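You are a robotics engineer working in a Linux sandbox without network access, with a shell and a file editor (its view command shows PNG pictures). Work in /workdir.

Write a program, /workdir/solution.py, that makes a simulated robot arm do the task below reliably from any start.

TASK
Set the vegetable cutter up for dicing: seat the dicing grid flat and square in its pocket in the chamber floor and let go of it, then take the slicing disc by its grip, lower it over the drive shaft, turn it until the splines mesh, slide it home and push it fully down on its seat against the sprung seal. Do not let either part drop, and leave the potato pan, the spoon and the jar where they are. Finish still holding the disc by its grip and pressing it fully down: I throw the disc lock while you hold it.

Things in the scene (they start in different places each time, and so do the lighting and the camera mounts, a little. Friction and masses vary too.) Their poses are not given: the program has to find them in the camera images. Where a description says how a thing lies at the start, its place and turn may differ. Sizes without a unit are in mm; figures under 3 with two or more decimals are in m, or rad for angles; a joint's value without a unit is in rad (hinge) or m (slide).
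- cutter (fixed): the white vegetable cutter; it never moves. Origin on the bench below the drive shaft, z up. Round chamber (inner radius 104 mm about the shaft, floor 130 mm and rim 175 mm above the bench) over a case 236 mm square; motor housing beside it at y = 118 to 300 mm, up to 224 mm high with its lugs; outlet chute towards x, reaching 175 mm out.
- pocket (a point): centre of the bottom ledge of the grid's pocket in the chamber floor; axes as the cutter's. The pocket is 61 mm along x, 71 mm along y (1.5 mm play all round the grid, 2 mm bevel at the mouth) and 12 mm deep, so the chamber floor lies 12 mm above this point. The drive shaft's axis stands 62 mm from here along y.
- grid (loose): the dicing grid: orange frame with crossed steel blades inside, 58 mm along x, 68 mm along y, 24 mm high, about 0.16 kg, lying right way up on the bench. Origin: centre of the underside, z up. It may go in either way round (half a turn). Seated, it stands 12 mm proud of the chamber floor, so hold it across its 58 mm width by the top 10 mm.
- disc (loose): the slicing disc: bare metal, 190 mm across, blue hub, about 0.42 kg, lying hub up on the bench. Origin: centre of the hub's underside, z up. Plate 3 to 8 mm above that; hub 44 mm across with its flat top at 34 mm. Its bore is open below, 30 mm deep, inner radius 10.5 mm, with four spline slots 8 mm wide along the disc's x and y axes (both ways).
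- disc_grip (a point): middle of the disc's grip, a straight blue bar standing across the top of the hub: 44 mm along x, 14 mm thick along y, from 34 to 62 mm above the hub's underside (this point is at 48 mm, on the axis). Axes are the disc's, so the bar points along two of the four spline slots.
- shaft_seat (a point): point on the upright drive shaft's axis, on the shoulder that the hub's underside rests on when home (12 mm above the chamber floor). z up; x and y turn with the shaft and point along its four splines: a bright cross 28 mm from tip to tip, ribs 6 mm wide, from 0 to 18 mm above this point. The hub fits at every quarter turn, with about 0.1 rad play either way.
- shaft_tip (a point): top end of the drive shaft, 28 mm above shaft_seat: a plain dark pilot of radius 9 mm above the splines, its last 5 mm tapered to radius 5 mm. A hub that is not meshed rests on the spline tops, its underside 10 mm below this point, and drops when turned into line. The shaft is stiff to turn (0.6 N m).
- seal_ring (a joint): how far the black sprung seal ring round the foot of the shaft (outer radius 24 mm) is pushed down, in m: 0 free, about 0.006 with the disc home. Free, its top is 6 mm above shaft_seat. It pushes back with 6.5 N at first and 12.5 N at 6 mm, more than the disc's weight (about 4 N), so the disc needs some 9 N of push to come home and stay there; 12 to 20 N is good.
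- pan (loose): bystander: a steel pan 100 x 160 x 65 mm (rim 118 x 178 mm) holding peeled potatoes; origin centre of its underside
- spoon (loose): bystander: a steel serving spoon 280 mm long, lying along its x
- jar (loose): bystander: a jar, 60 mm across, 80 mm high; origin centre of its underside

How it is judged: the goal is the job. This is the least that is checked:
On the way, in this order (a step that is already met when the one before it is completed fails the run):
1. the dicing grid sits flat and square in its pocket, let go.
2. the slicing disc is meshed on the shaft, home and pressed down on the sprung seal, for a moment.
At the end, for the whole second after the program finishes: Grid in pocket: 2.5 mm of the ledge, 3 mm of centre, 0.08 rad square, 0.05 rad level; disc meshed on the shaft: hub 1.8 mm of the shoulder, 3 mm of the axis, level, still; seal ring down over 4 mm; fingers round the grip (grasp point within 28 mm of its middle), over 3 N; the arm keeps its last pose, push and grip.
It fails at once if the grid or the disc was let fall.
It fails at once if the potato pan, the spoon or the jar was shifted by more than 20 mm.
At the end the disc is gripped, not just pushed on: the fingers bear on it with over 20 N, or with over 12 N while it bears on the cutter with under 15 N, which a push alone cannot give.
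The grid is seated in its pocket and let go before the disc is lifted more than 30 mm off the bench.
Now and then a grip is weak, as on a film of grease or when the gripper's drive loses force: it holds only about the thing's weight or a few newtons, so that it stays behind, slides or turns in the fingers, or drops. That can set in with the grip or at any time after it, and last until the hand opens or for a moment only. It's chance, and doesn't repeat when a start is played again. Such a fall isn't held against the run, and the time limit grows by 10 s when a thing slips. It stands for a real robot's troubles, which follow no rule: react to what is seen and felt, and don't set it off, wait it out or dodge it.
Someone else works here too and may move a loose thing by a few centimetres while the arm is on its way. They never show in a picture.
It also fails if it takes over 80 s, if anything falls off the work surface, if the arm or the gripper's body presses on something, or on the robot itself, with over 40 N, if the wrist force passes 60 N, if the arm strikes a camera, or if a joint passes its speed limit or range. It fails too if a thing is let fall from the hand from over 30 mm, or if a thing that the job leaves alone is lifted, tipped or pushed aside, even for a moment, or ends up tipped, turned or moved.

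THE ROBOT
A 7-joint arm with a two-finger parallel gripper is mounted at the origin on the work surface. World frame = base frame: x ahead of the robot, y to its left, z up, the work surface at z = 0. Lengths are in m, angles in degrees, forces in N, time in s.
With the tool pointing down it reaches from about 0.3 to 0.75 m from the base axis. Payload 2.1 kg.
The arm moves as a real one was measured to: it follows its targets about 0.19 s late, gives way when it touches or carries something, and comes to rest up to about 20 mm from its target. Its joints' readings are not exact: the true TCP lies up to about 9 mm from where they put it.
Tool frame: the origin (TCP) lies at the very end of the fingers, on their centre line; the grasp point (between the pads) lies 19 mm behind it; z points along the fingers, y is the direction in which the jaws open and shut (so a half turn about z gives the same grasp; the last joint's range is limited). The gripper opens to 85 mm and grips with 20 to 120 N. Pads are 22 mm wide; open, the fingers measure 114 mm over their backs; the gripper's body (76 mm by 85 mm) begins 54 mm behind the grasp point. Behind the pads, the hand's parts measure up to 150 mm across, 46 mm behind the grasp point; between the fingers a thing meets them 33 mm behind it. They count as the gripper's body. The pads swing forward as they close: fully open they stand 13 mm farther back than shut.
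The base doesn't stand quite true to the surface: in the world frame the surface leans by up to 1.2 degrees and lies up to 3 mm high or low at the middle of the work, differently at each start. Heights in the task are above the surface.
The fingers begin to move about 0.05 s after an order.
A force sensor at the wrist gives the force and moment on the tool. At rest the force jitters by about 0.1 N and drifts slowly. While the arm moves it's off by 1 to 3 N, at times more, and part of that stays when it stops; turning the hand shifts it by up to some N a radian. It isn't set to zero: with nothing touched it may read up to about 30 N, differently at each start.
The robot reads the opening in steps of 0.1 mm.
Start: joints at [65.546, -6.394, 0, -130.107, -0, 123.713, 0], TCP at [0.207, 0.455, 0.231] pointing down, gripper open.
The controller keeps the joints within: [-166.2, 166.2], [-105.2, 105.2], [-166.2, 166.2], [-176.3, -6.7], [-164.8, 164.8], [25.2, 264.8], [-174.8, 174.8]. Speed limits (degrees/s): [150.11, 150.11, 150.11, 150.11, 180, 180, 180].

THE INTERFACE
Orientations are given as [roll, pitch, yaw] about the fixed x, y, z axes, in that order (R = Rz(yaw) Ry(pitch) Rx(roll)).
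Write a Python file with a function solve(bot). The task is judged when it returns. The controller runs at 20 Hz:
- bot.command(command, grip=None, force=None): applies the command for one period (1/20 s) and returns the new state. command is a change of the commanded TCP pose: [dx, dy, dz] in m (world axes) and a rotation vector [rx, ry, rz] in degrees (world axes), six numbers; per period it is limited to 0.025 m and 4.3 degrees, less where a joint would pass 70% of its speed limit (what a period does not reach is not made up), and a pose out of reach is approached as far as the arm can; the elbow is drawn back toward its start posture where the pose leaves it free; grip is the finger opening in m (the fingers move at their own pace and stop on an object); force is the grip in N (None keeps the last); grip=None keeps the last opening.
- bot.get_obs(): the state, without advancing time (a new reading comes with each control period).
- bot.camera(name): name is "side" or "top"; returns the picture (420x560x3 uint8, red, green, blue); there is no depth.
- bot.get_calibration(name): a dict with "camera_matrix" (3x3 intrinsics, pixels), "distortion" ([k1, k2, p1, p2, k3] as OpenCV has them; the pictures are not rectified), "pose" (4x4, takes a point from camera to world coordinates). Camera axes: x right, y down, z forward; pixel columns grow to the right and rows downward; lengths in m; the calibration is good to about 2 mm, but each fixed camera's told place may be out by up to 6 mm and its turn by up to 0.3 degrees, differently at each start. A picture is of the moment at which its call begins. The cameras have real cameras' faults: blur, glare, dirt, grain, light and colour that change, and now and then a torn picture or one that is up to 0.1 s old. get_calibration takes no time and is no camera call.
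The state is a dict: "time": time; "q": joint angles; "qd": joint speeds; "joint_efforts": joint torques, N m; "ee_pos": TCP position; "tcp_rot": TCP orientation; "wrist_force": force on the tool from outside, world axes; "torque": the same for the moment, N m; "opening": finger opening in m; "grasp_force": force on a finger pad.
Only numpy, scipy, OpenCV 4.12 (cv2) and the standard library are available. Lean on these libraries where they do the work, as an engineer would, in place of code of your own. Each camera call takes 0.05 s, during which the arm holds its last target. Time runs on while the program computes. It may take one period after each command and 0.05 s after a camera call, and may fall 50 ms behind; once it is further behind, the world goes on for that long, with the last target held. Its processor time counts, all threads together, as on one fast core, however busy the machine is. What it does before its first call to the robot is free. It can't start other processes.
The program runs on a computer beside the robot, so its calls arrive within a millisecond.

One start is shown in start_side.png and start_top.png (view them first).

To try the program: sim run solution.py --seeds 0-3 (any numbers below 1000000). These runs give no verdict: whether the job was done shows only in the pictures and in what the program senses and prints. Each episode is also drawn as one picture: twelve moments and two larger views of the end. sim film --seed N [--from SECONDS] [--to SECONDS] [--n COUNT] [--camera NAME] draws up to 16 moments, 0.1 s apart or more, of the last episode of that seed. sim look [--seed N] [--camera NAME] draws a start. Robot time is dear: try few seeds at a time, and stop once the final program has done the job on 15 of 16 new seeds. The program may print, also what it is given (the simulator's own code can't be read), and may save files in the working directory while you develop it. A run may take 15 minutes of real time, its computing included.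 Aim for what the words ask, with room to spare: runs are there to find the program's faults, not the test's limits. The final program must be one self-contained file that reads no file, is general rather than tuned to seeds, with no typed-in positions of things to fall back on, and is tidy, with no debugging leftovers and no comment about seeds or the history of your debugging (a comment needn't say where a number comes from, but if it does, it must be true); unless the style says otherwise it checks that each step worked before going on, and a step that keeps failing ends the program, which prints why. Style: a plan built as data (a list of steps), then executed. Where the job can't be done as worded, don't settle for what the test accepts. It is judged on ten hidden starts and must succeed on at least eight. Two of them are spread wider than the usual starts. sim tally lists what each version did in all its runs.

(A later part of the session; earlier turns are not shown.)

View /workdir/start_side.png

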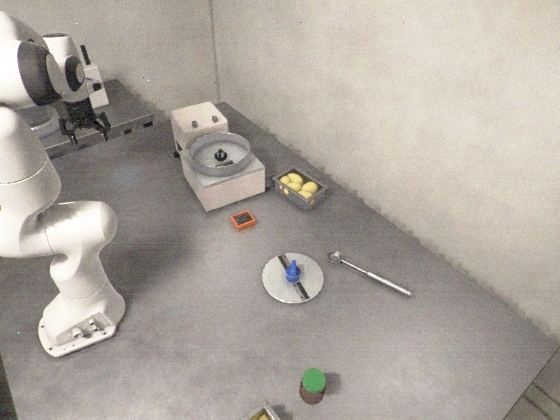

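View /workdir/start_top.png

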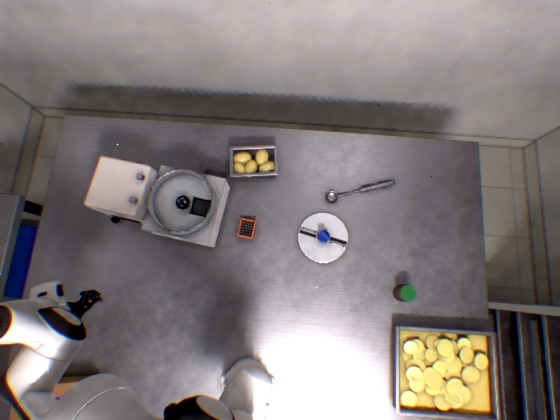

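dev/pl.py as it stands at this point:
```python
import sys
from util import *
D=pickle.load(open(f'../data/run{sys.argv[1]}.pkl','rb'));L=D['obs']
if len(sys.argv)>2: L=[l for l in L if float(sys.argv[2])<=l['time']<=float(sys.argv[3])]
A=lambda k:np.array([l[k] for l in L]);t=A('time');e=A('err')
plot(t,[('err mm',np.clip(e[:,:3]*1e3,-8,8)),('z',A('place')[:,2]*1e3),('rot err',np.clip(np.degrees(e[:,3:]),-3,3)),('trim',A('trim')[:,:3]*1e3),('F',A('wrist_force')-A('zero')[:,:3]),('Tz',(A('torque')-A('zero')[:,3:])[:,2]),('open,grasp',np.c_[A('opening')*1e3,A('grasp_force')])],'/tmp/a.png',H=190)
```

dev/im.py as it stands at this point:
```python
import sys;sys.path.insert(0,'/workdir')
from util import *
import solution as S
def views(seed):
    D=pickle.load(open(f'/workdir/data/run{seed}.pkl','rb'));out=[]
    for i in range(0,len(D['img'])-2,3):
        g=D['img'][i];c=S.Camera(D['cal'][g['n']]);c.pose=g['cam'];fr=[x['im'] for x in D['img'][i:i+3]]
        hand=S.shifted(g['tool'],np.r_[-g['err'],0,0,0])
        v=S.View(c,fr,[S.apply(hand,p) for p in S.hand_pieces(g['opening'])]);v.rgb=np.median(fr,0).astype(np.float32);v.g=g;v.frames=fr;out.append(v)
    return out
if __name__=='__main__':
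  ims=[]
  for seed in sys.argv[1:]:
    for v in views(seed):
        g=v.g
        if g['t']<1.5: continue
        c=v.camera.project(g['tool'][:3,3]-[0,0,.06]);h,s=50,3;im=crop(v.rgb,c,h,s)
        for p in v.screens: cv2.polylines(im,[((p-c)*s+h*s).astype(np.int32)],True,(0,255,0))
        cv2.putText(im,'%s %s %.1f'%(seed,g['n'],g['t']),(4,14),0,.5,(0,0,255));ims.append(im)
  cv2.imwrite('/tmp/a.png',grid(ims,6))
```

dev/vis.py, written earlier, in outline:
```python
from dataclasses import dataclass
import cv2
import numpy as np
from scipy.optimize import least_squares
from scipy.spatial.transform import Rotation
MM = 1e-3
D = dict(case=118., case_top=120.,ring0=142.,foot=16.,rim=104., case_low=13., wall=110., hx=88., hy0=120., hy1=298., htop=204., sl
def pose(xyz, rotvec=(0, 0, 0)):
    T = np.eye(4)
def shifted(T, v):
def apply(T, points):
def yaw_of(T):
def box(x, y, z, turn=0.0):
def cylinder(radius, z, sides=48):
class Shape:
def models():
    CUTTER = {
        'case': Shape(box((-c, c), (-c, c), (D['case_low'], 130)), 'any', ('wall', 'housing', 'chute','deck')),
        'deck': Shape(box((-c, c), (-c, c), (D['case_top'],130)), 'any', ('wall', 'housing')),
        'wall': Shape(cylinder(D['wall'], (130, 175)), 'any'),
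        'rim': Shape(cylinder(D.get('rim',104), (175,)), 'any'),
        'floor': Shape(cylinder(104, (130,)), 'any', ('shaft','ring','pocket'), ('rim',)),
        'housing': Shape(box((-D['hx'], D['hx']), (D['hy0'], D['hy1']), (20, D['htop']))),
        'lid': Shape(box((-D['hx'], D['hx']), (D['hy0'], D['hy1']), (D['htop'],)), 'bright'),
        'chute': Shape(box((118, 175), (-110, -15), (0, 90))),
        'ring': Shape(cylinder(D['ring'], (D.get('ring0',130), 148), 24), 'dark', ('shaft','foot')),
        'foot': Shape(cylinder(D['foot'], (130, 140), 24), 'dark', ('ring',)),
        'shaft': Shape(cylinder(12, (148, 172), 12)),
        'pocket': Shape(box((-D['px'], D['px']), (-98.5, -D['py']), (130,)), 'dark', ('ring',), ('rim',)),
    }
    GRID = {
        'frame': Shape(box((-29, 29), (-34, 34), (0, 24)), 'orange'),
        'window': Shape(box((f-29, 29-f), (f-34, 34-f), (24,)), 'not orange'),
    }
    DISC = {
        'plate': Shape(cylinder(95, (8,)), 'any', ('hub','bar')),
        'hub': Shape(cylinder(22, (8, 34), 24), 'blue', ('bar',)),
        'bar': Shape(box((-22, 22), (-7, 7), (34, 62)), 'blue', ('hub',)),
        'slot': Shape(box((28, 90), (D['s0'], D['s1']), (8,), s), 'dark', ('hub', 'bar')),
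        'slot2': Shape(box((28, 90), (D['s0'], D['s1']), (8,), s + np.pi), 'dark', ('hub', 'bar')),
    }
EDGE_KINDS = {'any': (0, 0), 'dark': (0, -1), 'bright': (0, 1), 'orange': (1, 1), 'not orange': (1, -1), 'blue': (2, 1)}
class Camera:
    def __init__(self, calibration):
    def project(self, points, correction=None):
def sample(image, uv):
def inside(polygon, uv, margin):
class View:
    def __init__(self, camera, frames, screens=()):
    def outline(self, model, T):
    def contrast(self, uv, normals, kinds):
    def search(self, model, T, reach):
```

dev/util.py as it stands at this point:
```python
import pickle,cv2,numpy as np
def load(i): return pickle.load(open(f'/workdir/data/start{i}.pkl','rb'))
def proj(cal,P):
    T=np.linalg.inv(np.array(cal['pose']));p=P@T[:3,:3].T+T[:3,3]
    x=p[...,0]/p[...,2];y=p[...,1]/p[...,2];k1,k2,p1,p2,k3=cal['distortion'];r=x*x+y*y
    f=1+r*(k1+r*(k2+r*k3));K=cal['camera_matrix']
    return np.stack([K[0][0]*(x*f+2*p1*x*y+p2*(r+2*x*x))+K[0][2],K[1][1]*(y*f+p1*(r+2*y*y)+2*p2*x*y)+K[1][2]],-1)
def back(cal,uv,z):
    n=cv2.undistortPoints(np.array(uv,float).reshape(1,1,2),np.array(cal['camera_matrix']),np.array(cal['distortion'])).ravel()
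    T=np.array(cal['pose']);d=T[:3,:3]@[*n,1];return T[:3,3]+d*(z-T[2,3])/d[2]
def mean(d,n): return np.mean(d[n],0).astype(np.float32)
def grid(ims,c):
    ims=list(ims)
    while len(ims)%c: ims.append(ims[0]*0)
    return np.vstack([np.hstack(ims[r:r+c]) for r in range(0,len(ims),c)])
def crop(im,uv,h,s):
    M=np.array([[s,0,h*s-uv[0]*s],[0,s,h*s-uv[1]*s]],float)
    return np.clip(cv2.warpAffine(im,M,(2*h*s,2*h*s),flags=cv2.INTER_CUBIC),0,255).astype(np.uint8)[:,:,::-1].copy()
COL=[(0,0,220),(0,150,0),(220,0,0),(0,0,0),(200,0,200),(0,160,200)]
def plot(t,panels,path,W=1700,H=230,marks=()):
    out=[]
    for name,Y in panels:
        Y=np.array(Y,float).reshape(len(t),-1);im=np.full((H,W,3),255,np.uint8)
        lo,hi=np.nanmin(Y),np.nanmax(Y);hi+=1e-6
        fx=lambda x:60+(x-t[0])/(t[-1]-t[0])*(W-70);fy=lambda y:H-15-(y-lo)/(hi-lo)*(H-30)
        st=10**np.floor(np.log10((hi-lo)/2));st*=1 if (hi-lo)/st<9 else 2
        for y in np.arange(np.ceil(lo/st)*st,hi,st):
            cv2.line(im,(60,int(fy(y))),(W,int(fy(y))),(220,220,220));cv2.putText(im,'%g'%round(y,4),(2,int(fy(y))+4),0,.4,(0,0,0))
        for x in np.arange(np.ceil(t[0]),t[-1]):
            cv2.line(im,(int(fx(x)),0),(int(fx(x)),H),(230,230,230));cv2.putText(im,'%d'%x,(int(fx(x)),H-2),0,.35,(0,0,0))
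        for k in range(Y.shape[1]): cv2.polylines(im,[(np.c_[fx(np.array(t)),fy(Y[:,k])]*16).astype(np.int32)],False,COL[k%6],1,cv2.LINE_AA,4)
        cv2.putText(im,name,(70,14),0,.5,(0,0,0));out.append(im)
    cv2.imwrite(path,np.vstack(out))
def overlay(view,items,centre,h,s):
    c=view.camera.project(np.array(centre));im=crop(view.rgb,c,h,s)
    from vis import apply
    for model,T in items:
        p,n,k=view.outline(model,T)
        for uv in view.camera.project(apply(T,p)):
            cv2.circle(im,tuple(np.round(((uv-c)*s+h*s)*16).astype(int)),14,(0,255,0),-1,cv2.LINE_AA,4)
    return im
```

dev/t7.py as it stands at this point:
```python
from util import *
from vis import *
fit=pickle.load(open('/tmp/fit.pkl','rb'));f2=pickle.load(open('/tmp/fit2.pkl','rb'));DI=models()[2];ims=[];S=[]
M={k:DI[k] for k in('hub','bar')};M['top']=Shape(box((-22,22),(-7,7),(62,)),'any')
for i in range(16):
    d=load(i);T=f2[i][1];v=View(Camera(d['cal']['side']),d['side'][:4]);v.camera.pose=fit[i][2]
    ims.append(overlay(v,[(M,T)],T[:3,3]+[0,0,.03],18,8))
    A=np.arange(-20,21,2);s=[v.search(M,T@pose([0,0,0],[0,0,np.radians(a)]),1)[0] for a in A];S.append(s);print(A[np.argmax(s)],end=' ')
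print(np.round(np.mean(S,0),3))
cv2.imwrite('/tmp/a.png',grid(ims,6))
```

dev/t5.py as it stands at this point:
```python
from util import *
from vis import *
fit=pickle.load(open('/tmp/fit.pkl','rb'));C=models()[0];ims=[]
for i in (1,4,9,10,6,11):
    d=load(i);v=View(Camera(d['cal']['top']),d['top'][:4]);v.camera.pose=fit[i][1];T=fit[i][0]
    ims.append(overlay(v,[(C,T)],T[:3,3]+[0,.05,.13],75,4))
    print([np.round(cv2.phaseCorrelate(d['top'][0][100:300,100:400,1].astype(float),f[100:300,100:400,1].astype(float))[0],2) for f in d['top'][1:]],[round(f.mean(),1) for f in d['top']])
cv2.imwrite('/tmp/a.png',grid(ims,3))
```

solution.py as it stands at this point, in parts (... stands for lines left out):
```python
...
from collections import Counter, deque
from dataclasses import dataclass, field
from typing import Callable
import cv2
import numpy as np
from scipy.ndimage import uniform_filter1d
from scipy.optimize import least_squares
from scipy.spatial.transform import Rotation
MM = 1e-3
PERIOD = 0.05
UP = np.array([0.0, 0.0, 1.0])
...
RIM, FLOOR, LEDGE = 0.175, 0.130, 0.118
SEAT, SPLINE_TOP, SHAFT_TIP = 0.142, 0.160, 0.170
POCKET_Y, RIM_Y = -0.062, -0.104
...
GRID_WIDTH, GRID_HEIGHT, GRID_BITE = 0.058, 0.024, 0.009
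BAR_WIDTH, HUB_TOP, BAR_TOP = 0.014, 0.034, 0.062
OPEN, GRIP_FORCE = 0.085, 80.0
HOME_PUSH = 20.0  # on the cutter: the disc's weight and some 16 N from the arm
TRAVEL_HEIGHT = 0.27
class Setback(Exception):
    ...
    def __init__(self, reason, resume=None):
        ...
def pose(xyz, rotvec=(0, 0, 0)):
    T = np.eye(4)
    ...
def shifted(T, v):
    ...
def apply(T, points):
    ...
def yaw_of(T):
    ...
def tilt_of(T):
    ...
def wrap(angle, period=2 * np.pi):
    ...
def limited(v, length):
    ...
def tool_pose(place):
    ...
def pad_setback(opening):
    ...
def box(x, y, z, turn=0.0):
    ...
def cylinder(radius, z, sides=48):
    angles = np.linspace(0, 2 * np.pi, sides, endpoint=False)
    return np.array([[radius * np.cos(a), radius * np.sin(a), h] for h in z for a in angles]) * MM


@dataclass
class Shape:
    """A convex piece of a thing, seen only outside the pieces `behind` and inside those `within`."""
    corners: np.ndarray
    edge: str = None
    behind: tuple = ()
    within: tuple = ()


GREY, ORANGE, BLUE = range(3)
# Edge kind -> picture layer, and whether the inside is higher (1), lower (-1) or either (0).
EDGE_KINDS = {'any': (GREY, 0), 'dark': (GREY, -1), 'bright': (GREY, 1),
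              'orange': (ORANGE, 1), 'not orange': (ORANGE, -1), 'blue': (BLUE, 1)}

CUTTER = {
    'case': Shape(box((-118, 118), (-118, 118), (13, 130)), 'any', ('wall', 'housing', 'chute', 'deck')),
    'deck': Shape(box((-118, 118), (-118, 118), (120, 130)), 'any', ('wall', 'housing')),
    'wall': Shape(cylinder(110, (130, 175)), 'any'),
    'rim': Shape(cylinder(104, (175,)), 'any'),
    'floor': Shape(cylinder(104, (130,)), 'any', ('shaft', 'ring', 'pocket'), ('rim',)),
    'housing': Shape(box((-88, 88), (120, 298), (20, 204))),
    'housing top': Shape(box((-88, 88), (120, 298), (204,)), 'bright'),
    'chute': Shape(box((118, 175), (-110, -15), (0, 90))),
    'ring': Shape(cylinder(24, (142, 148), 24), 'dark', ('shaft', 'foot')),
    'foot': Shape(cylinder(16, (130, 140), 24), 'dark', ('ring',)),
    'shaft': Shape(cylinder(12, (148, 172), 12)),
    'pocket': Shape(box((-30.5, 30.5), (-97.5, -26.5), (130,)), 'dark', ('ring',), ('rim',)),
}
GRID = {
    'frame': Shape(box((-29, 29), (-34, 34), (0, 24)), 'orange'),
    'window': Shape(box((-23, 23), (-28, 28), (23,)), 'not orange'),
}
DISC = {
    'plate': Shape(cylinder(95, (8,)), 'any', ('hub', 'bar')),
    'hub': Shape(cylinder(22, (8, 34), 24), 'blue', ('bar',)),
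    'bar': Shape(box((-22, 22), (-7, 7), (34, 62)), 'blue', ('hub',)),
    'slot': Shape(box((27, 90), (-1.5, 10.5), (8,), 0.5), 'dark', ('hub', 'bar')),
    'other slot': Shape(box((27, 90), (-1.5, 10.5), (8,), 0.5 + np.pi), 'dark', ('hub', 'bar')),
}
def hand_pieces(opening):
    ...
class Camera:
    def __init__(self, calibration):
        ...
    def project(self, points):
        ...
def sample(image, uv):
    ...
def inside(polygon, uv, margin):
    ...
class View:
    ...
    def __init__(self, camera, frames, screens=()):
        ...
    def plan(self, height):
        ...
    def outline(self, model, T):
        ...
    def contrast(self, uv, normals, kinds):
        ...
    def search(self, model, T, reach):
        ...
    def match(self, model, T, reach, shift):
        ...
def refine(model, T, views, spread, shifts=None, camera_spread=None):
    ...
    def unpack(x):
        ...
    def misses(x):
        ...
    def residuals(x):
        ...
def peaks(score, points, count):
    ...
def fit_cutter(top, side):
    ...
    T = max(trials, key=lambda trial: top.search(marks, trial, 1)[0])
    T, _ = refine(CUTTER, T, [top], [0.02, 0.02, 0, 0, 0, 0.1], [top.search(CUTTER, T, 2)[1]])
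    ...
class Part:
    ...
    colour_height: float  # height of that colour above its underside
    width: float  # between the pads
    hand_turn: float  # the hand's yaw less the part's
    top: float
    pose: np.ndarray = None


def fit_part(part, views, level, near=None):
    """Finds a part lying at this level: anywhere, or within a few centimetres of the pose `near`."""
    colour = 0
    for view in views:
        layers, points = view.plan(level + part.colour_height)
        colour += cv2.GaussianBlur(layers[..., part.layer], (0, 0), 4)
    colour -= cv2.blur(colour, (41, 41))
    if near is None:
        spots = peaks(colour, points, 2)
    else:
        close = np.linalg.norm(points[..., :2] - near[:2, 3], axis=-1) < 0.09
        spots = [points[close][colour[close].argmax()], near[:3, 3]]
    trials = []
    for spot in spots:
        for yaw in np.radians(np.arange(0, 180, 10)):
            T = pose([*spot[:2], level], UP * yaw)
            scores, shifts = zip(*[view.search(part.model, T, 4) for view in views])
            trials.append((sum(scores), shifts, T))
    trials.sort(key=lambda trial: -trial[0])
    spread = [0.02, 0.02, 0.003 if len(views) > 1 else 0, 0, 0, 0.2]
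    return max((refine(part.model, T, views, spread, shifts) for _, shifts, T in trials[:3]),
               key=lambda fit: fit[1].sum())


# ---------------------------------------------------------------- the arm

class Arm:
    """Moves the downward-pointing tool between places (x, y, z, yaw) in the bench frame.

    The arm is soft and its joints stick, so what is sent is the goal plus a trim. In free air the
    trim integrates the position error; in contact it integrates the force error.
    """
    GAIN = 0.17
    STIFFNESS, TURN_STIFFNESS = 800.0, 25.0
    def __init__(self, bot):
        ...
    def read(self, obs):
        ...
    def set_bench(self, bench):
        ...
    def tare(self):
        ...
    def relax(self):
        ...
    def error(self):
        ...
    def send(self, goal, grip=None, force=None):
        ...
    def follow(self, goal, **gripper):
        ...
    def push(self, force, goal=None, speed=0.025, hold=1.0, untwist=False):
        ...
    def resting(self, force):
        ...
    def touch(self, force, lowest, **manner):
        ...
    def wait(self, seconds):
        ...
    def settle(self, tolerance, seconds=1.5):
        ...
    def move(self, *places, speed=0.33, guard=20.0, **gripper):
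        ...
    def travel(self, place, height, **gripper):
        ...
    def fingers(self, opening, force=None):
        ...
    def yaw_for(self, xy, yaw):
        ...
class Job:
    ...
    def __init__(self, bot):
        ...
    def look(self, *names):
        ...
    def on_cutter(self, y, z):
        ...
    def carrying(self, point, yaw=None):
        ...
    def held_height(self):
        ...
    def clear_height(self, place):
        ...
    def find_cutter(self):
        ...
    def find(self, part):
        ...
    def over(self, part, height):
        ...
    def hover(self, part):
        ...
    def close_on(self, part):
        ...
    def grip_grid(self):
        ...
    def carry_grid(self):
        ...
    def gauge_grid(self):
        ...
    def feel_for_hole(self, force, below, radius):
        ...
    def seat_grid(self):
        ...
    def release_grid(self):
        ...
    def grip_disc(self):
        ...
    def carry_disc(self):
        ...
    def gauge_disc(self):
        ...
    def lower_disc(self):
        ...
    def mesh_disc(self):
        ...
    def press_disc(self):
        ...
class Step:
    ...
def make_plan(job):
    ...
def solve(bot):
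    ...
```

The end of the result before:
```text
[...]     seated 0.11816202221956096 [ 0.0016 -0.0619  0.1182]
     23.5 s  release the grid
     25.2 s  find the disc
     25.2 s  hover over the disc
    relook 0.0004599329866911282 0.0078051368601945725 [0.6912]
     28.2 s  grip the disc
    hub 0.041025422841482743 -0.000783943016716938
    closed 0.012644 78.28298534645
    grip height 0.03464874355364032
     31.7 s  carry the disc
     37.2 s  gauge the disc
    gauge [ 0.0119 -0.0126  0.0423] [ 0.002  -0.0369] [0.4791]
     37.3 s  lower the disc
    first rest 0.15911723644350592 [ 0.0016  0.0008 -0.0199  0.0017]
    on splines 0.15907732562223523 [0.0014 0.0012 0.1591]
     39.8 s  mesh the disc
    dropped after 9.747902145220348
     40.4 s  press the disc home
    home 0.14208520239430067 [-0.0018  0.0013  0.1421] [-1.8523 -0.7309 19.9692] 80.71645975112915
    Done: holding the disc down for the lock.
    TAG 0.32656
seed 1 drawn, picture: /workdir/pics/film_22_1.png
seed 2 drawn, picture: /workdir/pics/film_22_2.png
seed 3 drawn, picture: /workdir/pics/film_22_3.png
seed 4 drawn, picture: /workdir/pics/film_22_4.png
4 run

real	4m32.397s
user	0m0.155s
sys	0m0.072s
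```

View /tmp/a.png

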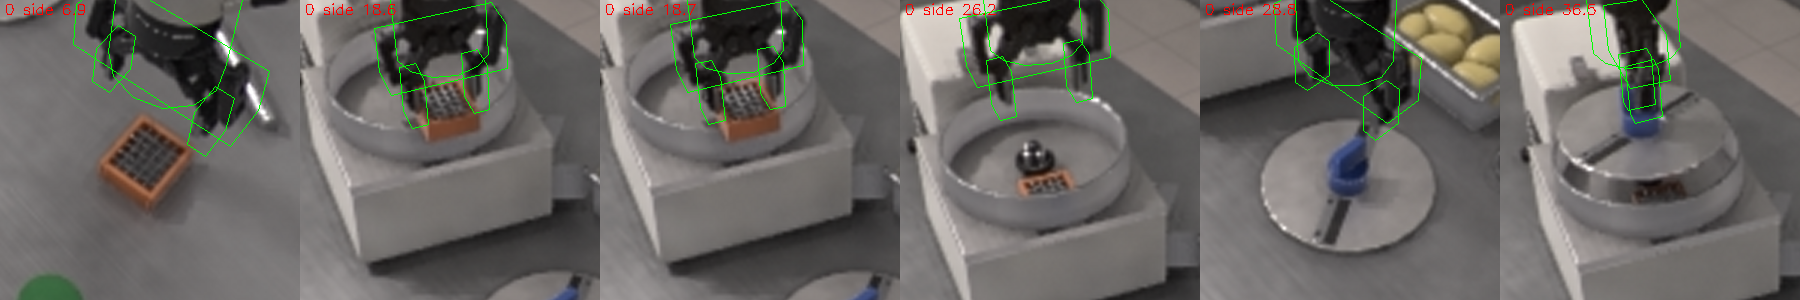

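```bash
cd /workdir/dev; python3 pl.py 3 24 37; cp /tmp/a.png /tmp/b.png; python3 pl.py 1; cp /tmp/a.png /tmp/c.png; python3 im.py 2 3
```

View /tmp/a.png

View /tmp/b.png

View /tmp/c.png

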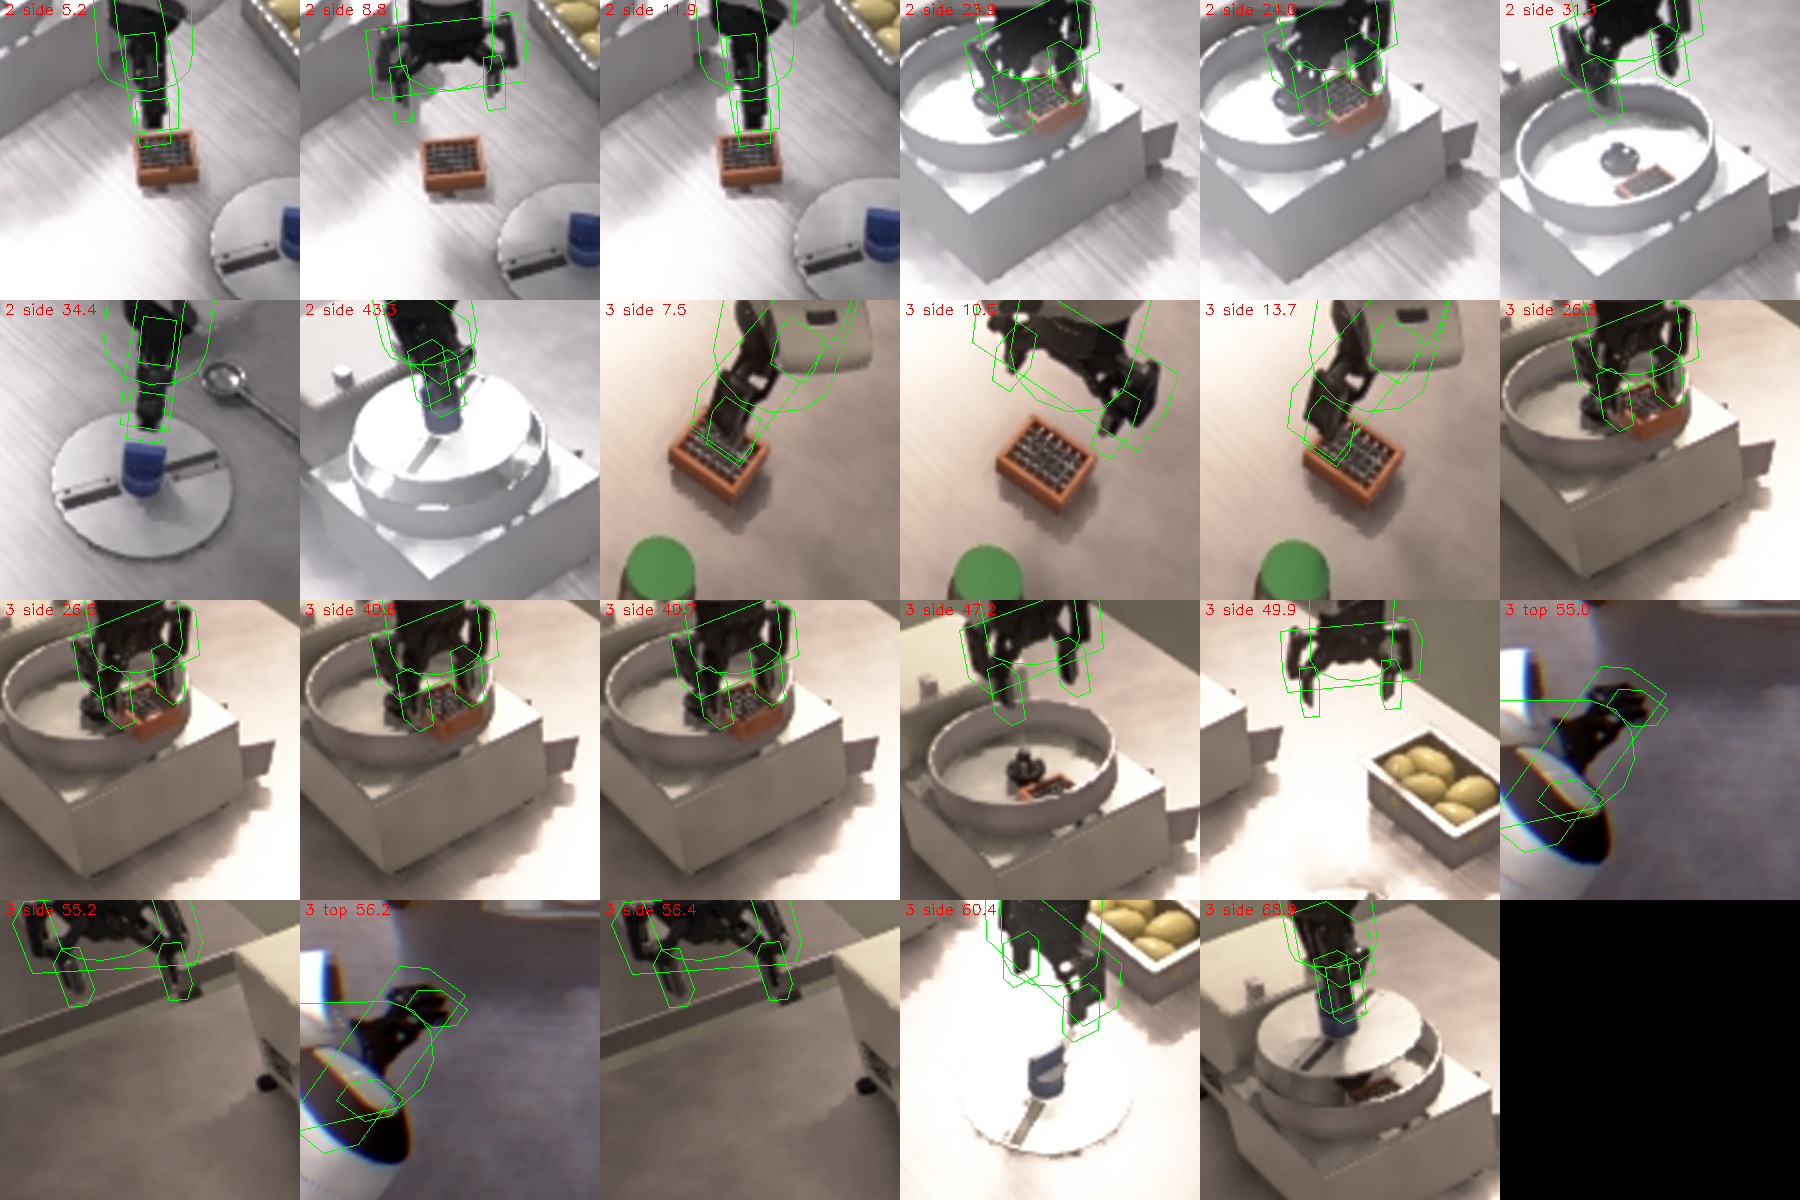

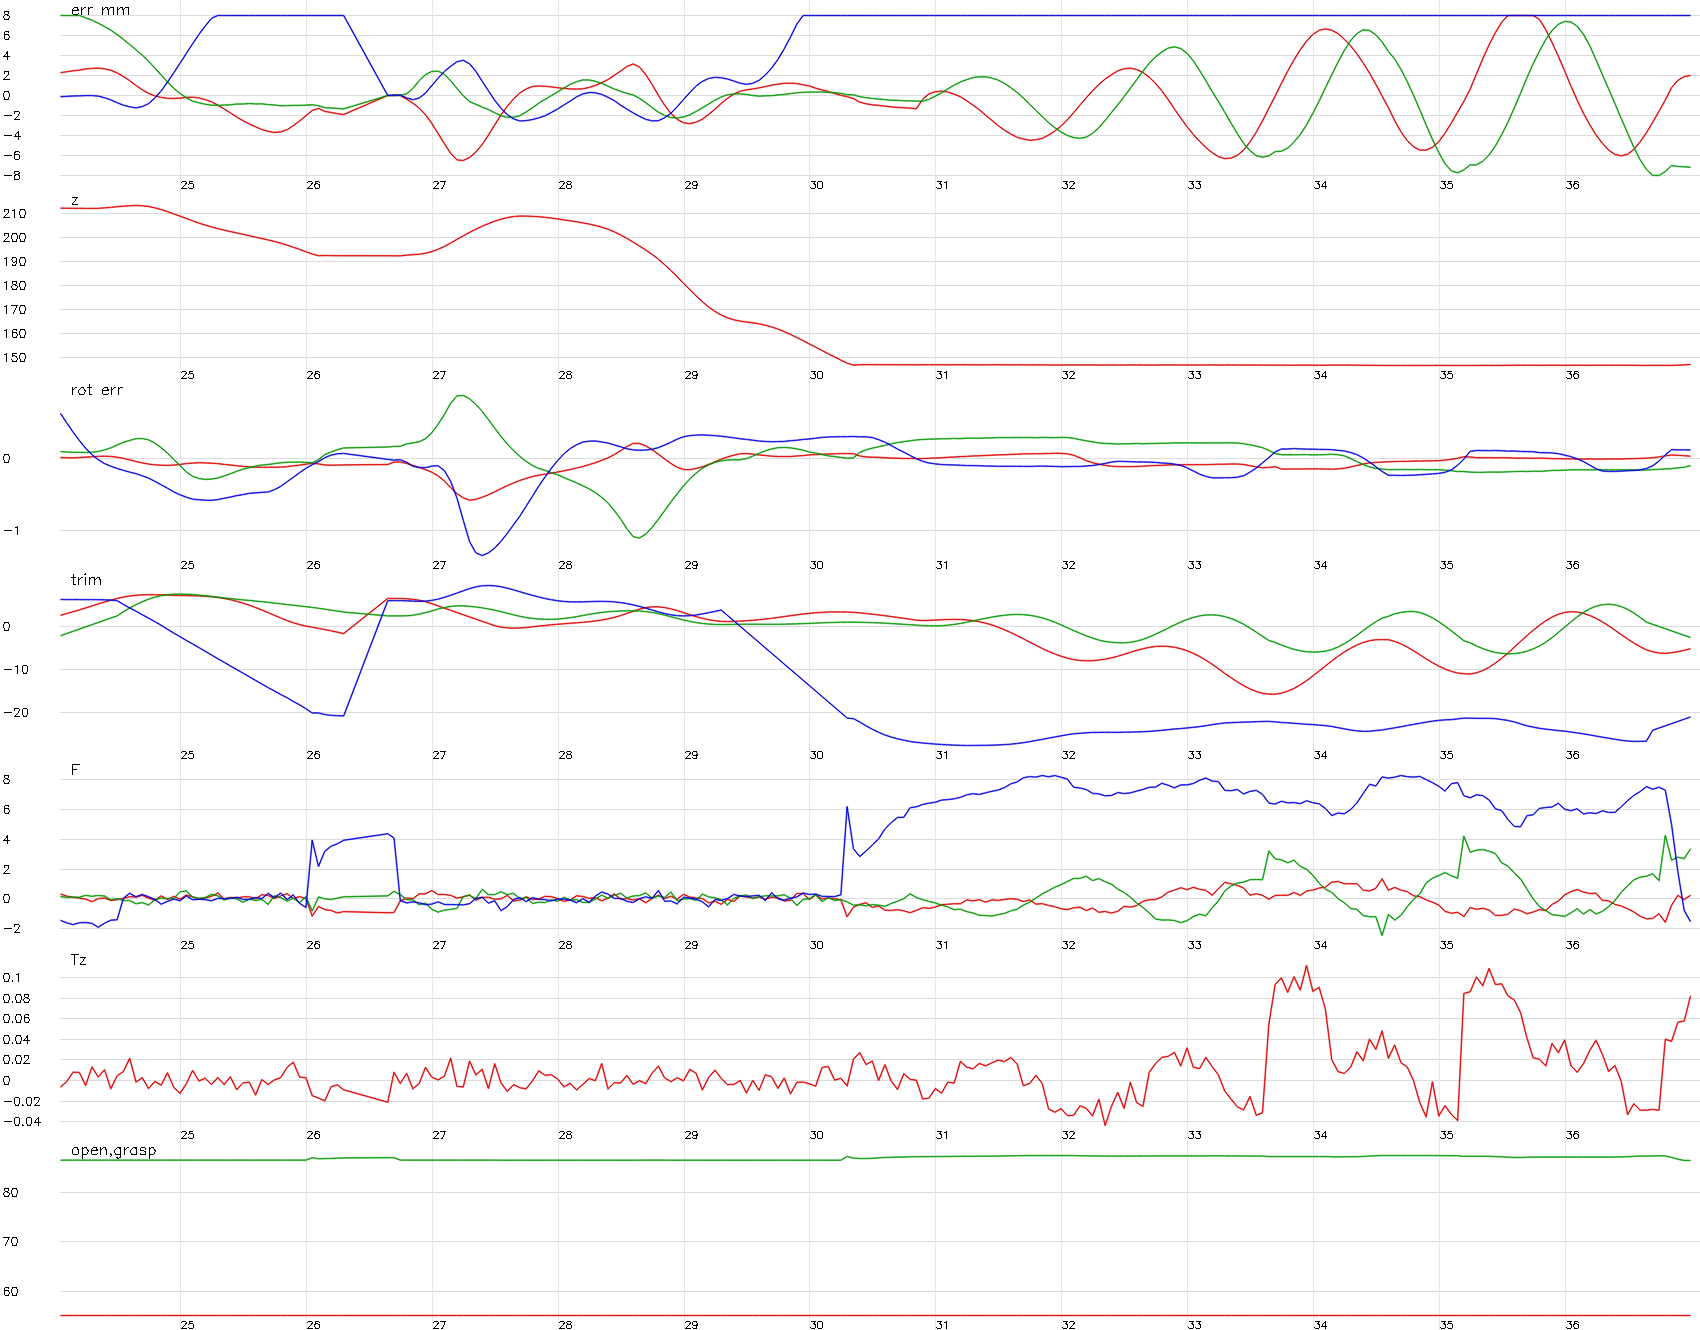

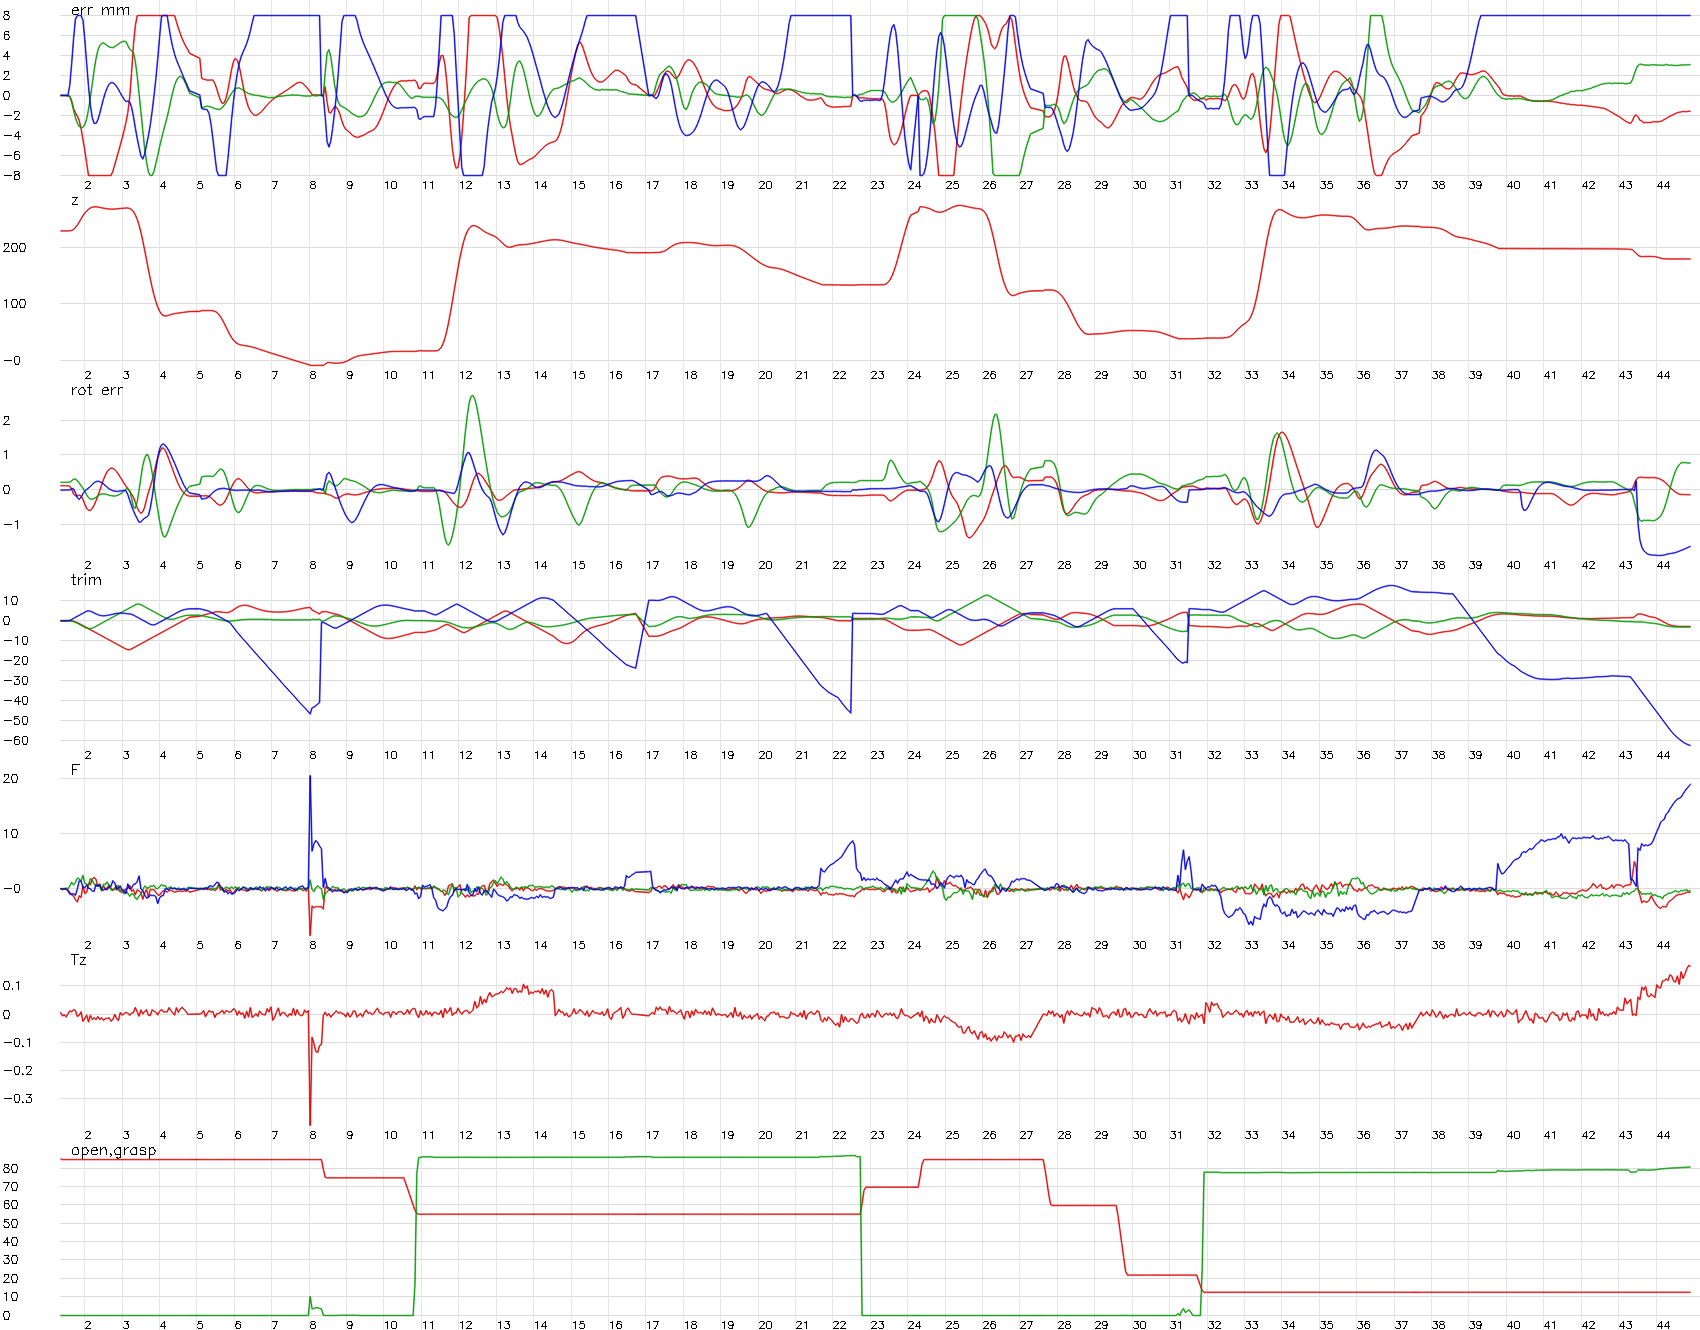

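```bash
cd /workdir/dev; cat > t8.py <<'E'
from im import *
from solution import *
np.set_printoptions(precision=1,suppress=True,linewidth=170)
for seed,tm in((2,4.2),(3,5.6)):
    D=pickle.load(open(f'../data/run{seed}.pkl','rb'));o=min(D['obs'],key=lambda o:abs(o['time']-tm));print((o['place'][:3]-[g for g in D['img'] if g['t']>2][0]['grid'][:3,3])*1e3)
def held(T,cam,lum):
    s=np.sign(apply(np.linalg.inv(T),cam.pose[:3,3])[0])
    M={'finger':Shape(box((s*28,s*38),(-17,17),(14,60))),
       'frame':Shape(GRID['frame'].corners,'orange',('finger',)),
       'window':Shape(GRID['window'].corners,'not orange',('finger',))}
    if lum: M['f2']=Shape(GRID['frame'].corners,'any',('finger',))
    return M
ims=[]
for seed in range(5):
    for v in views(seed):
        g=v.g
        if .05<g['opening']<.06:
            v.screens=[];tool=g['tool'];guess=pose([*tool[:2,3],RIM],UP*(yaw_of(tool)-np.pi/2));print(seed,round(g['t'],1),end=' ')
            for lum in(0,1):
                M=held(guess,v.camera,lum);R=[]
                for k in range(6):
                    G=shifted(guess,np.r_[np.random.randn(2)*.003,0,0,0,0])
                    T,s=refine(M,G,[v],[.02,.02,0,0,0,0],[v.search(M,G,7)[1]]);R.append((tool[:2,3]-T[:2,3])*1e3)
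                print(np.mean(R,0),np.ptp(R,axis=0),round(s[0],2),end=' | ')
                if lum==0: ims.append(overlay(v,[(M,T)],T[:3,3]+[0,0,.012],18,8))
            print()
cv2.imwrite('/tmp/a.png',grid(ims,6))
E
sed -i 's/from vis import apply/from solution import apply/' util.py; python3 t8.py
```

View /tmp/a.png

```text
[ -0.1   5.6 195.1]
[ 66.7 112.8 267.7]
0 18.6 [-1.5 -7.5] [0.2 0.1] 0.53 | [-1.2 -7.2] [0.1 0.2] 0.49 | 
0 18.7 [-1.9 -7.4] [0.2 0.1] 0.52 | [-1.3 -7.3] [0.  0.1] 0.49 | 
1 16.8 [ 2.1 -5.4] [0.2 0.2] 0.59 | [ 2.4 -5.7] [0.1 0. ] 0.55 | 
1 16.9 [ 2.1 -5.4] [0.2 0.2] 0.62 | [ 2.5 -5.8] [0.  0.2] 0.56 | 
2 23.9 [ -6.1 -12.5] [0.1 0.1] 0.5 | [ -5.6 -12.3] [0.2 0.2] 0.37 | 
2 24.0 [ -6.2 -12.5] [0.1 0.1] 0.5 | [ -5.7 -12.5] [0.2 0.2] 0.38 | 
3 26.3 [-2.9 -3.7] [0.4 0.4] 0.41 | [-2.5 -4. ] [0.1 0.2] 0.38 | 
3 26.5 [-3.3 -3.4] [0.7 0.2] 0.41 | [-2.6 -3.8] [0.4 0.1] 0.38 | 
3 40.6 [-1.5 -2.4] [0.2 0.2] 0.51 | [-1.3 -2.6] [0.3 0.2] 0.46 | 
3 40.7 [-2.3 -3.2] [0.3 0.3] 0.51 | [-1.9 -3.5] [0.2 0.2] 0.44 | 
4 18.6 [ 3.6 -3.8] [0.2 0.2] 0.51 | [ 3.3 -3.2] [0.2 0.3] 0.42 | 
4 18.8 [ 3.6 -3.5] [0.2 0.1] 0.51 | [ 3.1 -3. ] [0.4 0.3] 0.39 |
```

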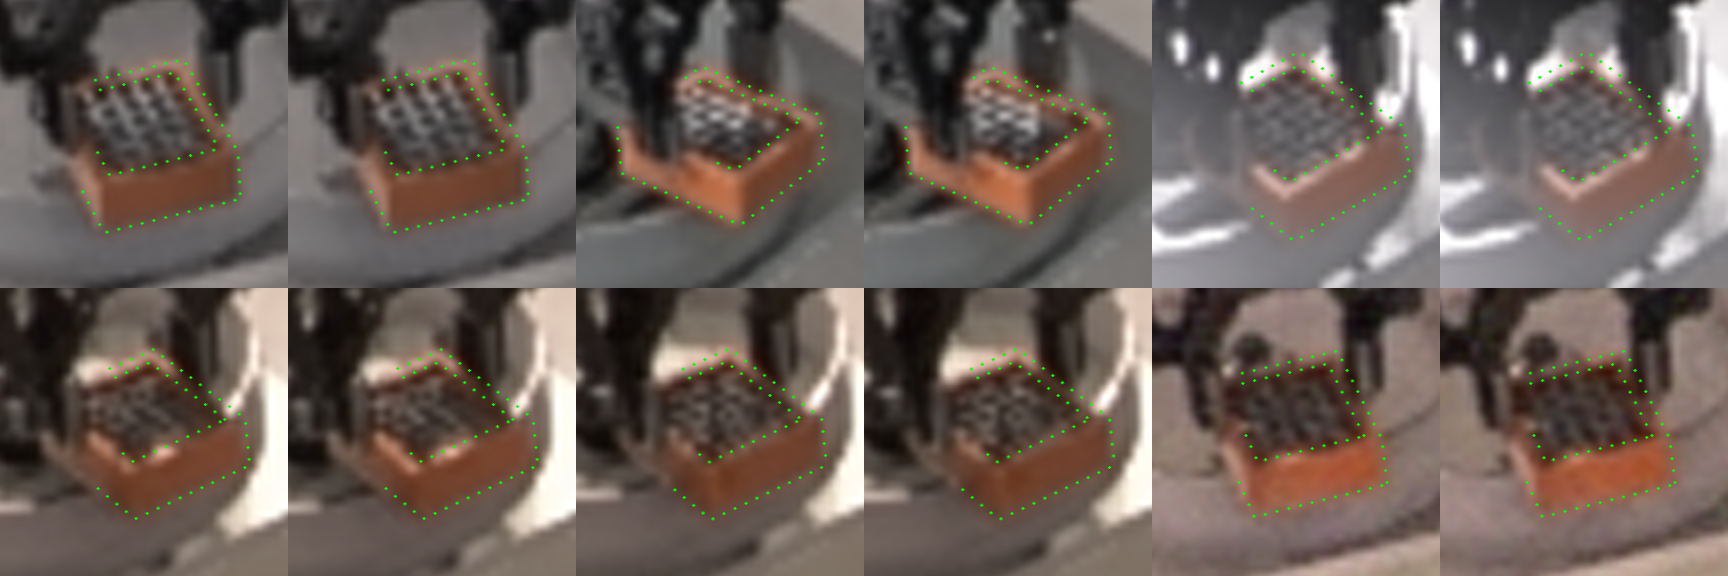

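```bash
cd /workdir; python3 - <<'E'
s=open('solution.py').read()
s=s.replace("""    'window': Shape(box((-23, 23), (-28, 28), (23,)), 'not orange'),
""","""    'window': Shape(box((-23, 23), (-28, 28), (23,)), 'not orange'),
    'frame shade': Shape(box((-29, 29), (-34, 34), (0, 24)), 'any'),
    'window shade': Shape(box((-23, 23), (-28, 28), (24,)), 'dark'),
""")
a=s.index("def fit_part");b=s.index("# ---------------------------------------------------------------- the arm")
s=s[:a]+'''def fit_part(part, views, level, near=None):
    """Finds a part lying at this level: anywhere, or within a few centimetres of the pose `near`."""
    spots = [] if near is None else [near[:3, 3]]
    for view in views:
        layers, points = view.plan(level + part.colour_height)
        colour = layers[..., part.layer]
        colour = cv2.GaussianBlur(colour, (0, 0), 4) - cv2.GaussianBlur(colour, (0, 0), 12)
        if near is not None:
            colour[np.linalg.norm(points[..., :2] - near[:2, 3], axis=-1) > 0.09] = -np.inf
        for spot in peaks(colour, points, 3 if near is None else 1):
            if all(np.linalg.norm(spot[:2] - other[:2]) > 0.008 for other in spots):
                spots.append(spot)
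    trials = []
    for spot in spots:
        for yaw in np.radians(np.arange(0, 180, 10)):
            T = pose([*spot[:2], level], UP * yaw)
            scores, shifts = zip(*[view.search(part.model, T, 5) for view in views])
            trials.append((sum(scores), shifts, T))
    _, shifts, T = max(trials, key=lambda trial: trial[0])
    spread = [0.02, 0.02, 0.003 if len(views) > 1 else 0, 0, 0, 0.2]
    T, _ = refine(part.model, T, views, spread, shifts)
    fits = [refine(part.model, T @ pose([0, 0, 0], UP * turn), views, spread) for turn in (0, np.pi / 2)]
    print('   alt', [f[1].round(2) for f in fits], end=' ')
    return max(fits, key=lambda fit: fit[1].sum())


'''+s[b:]
open('solution.py','w').write(s)
E
cd dev; cat > t9.py <<'E'
from im import *
from solution import *
np.set_printoptions(precision=2,suppress=True,linewidth=170)
f2=pickle.load(open('/tmp/fit2.pkl','rb'));fit=pickle.load(open('/tmp/fit.pkl','rb'))
import vis
G=Part('grid', GRID, ORANGE, 0.018, GRID_WIDTH, np.pi / 2, GRID_HEIGHT);Dk=Part('disc', DISC, BLUE, 0.040, BAR_WIDTH, 0.0, BAR_TOP)
for i in range(16):
    d=load(i);B=np.linalg.inv(vis.bench_of(fit[i][0]));V=[]
    for k,n in enumerate(('top','side')):
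        c=Camera(d['cal'][n]);c.pose=B@fit[i][1+k];V.append(View(c,d[n][:3]))
    print(i,end='')
    for p,ref in zip((G,Dk),f2[i]):
        ref=B@ref;T,s=fit_part(p,V,0.);print((T[:3,3]-ref[:3,3])*1e3,round(np.degrees(wrap(yaw_of(T)-yaw_of(ref),np.pi))),end='')
        T2,s=fit_part(p,V[1:],T[2,3],shifted(T,np.r_[np.random.randn(2)*.02,0,0,0,0]));print((T2[:2,3]-T[:2,3])*1e3,round(np.degrees(wrap(yaw_of(T)-yaw_of(T2),np.pi))),end='\n  ')
    print()
for seed in range(5):
    for v in views(seed):
        g=v.g
        if g['n']=='side' and g['t']>2 and g['opening']>.08 and g['tool'][2,3]<.1:
            T,s=fit_part(G,[v],g['grid'][2,3],g['grid']);print(seed,g['t'],T[:2,3]*1e3,np.degrees(yaw_of(T))%180)
E
python3 t9.py | grep -v '^ *$' | sed 's/array//g'
```

```text
0   alt [([0.42, 0.48]), ([0.23, 0.23])] [ 0.66  0.35 -3.12] 0   alt [([0.48]), ([0.25])] [0.01 0.05] 0
     alt [([0.74, 0.76]), ([0.52, 0.49])] [-0.01 -0.01  0.01] -3   alt [([0.77]), ([0.5])] [-0.48  0.17] 0
1   alt [([0.47, 0.48]), ([0.24, 0.19])] [-0.49 -2.01  0.89] -1   alt [([0.48]), ([0.23])] [-0.19 -0.01] 0
     alt [([0.69, 0.58]), ([0.49, 0.35])] [-0.04 -0.02  0.14] -3   alt [([0.58]), ([0.35])] [-0.27  0.32] 0
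2   alt [([0.55, 0.51]), ([0.35, 0.27])] [-1.61 -1.94  1.77] -2   alt [([0.51]), ([0.3])] [-0.31  0.11] -1
     alt [([0.74, 0.65]), ([0.46, 0.44])] [-0.09 -0.    0.02] -3   alt [([0.66]), ([0.44])] [-0.23  0.32] 0
3   alt [([0.31, 0.24]), ([0.21, 0.18])] [  6.5  -16.19  -7.98] 0   alt [([0.25]), ([0.2])] [-22.28  14.57] -3
     alt [([0.71, 0.25]), ([0.49, 0.13])] [ 0.11  0.1  -0.31] -3   alt [([0.3]), ([0.16])] [-1.89  0.72] 0
4   alt [([0.43, 0.52]), ([0.26, 0.2 ])] [-1.39 -0.08 -0.65] 0   alt [([0.3]), ([0.52])] [0.28 0.11] 0
     alt [([0.76, 0.68]), ([0.52, 0.5 ])] [ 0.07  0.03 -0.05] -3   alt [([0.68]), ([0.48])] [0.41 0.12] 0
5   alt [([0.46, 0.47]), ([0.26, 0.25])] [-0.94  2.97  2.05] 0   alt [([0.47]), ([0.25])] [0.44 0.38] 0
     alt [([0.76, 0.59]), ([0.51, 0.38])] [-0.    0.01 -0.01] -3   alt [([0.6]), ([0.37])] [0.32 0.1 ] 0
6   alt [([0.37, 0.44]), ([0.24, 0.25])] [-2.35 -2.18  2.64] 1   alt [([0.29]), ([0.45])] [ 0.14 -0.16] 1
     alt [([0.51, 0.57]), ([0.4 , 0.36])] [ 0.07 -0.02  0.2 ] -3   alt [([0.63]), ([0.41])] [-0.79  0.65] 0
7   alt [([0.45, 0.36]), ([0.2 , 0.23])] [-1.35 -1.14 -0.3 ] 1   alt [([0.4]), ([0.24])] [-1.23  1.29] 1
     alt [([0.6 , 0.42]), ([0.46, 0.24])] [ 0.06  0.1  -0.31] -3   alt [([0.48]), ([0.31])] [-1.03  0.78] 0
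8   alt [([0.54, 0.43]), ([0.34, 0.23])] [-0.35  0.3  -1.08] 1   alt [([0.22]), ([0.16])] [-14.01 -14.42] 0
     alt [([0.77, 0.69]), ([0.51, 0.39])] [ 0.04  0.15 -0.24] -3   alt [([0.69]), ([0.39])] [-0.29  0.26] 0
9   alt [([0.4 , 0.48]), ([0.31, 0.3 ])] [-0.28 -2.47  0.95] 1   alt [([0.49]), ([0.32])] [-0.36  0.34] 0
     alt [([0.54, 0.54]), ([0.33, 0.31])] [-0.25 -0.04  0.2 ] -3   alt [([0.55]), ([0.34])] [-0.41  0.13] 0
10   alt [([0.44, 0.41]), ([0.19, 0.22])] [ 0.79  2.44 -3.82] 1   alt [([0.24]), ([0.37])] [ 0.67 -1.35] 0
     alt [([0.66, 0.57]), ([0.48, 0.4 ])] [ 0.02  0.05 -0.16] -3   alt [([0.59]), ([0.41])] [ 0.55 -0.19] 0
11   alt [([0.35, 0.55]), ([0.31, 0.28])] [-2.13 -0.56  2.74] 1   alt [([0.55]), ([0.32])] [ 0.01 -0.06] 0
     alt [([0.27, 0.49]), ([0.11, 0.28])] [-0.25 -0.03  0.04] -3   alt [([0.49]), ([0.27])] [0.29 0.05] 0
12   alt [([0.49, 0.49]), ([0.3 , 0.25])] [-0.95  0.24 -1.29] 0   alt [([0.51]), ([0.31])] [ 0.87 -0.51] 0
     alt [([0.48, 0.7 ]), ([0.25, 0.48])] [-0.02 -0.05  0.08] -3   alt [([0.71]), ([0.49])] [ 0.19 -0.01] -1
13   alt [([0.41, 0.46]), ([0.29, 0.24])] [ 1.18  1.49 -3.54] -1   alt [([0.46]), ([0.21])] [-0.  0.] 0
     alt [([0.69, 0.57]), ([0.46, 0.38])] [-0.25  0.17  0.02] -3   alt [([0.58]), ([0.39])] [-0.36  0.46] 0
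14   alt [([0.48, 0.47]), ([0.22, 0.27])] [-1.35 -1.78  0.93] 1   alt [([0.47]), ([0.3])] [ 0.01 -0.08] 0
     alt [([0.48, 0.56]), ([0.22, 0.36])] [ 0.18  0.03 -0.34] -3   alt [([0.59]), ([0.37])] [-0.55  0.52] 0
15   alt [([0.48, 0.48]), ([0.29, 0.28])] [-0.72 -0.56 -0.12] 0   alt [([0.47]), ([0.23])] [-0.08  0.2 ] 0
     alt [([0.54, 0.61]), ([0.38, 0.38])] [-0.01  0.14 -0.07] -3   alt [([0.62]), ([0.42])] [-0.21  0.55] 0
   alt [([0.44]), ([0.24])] 0 6.9 [ 507.63 -421.12] 100.81948643683691
   alt [([0.54]), ([0.38])] 1 4.8417 [431.91   7.04] 63.202298443166406
   alt [([0.53]), ([0.39])] 2 5.2417 [546.77 -81.62] 56.55504089987018
   alt [([0.51]), ([0.28])] 2 8.8333 [546.9  -81.35] 57.21930127059867
   alt [([0.54]), ([0.33])] 2 11.8583 [546.52 -81.23] 57.562173035989346
   alt [([0.31]), ([0.34])] 3 7.45 [ 483.56 -456.04] 9.75204221795218
   alt [([0.48]), ([0.24])] 3 10.4833 [ 466.73 -459.58] 9.744042576359075
   alt [([0.47]), ([0.31])] 3 13.675 [ 466.91 -459.4 ] 9.461138986133879
   alt [([0.52]), ([0.24])] 4 6.75 [ 521.07 -383.17] 145.85024007953612
```

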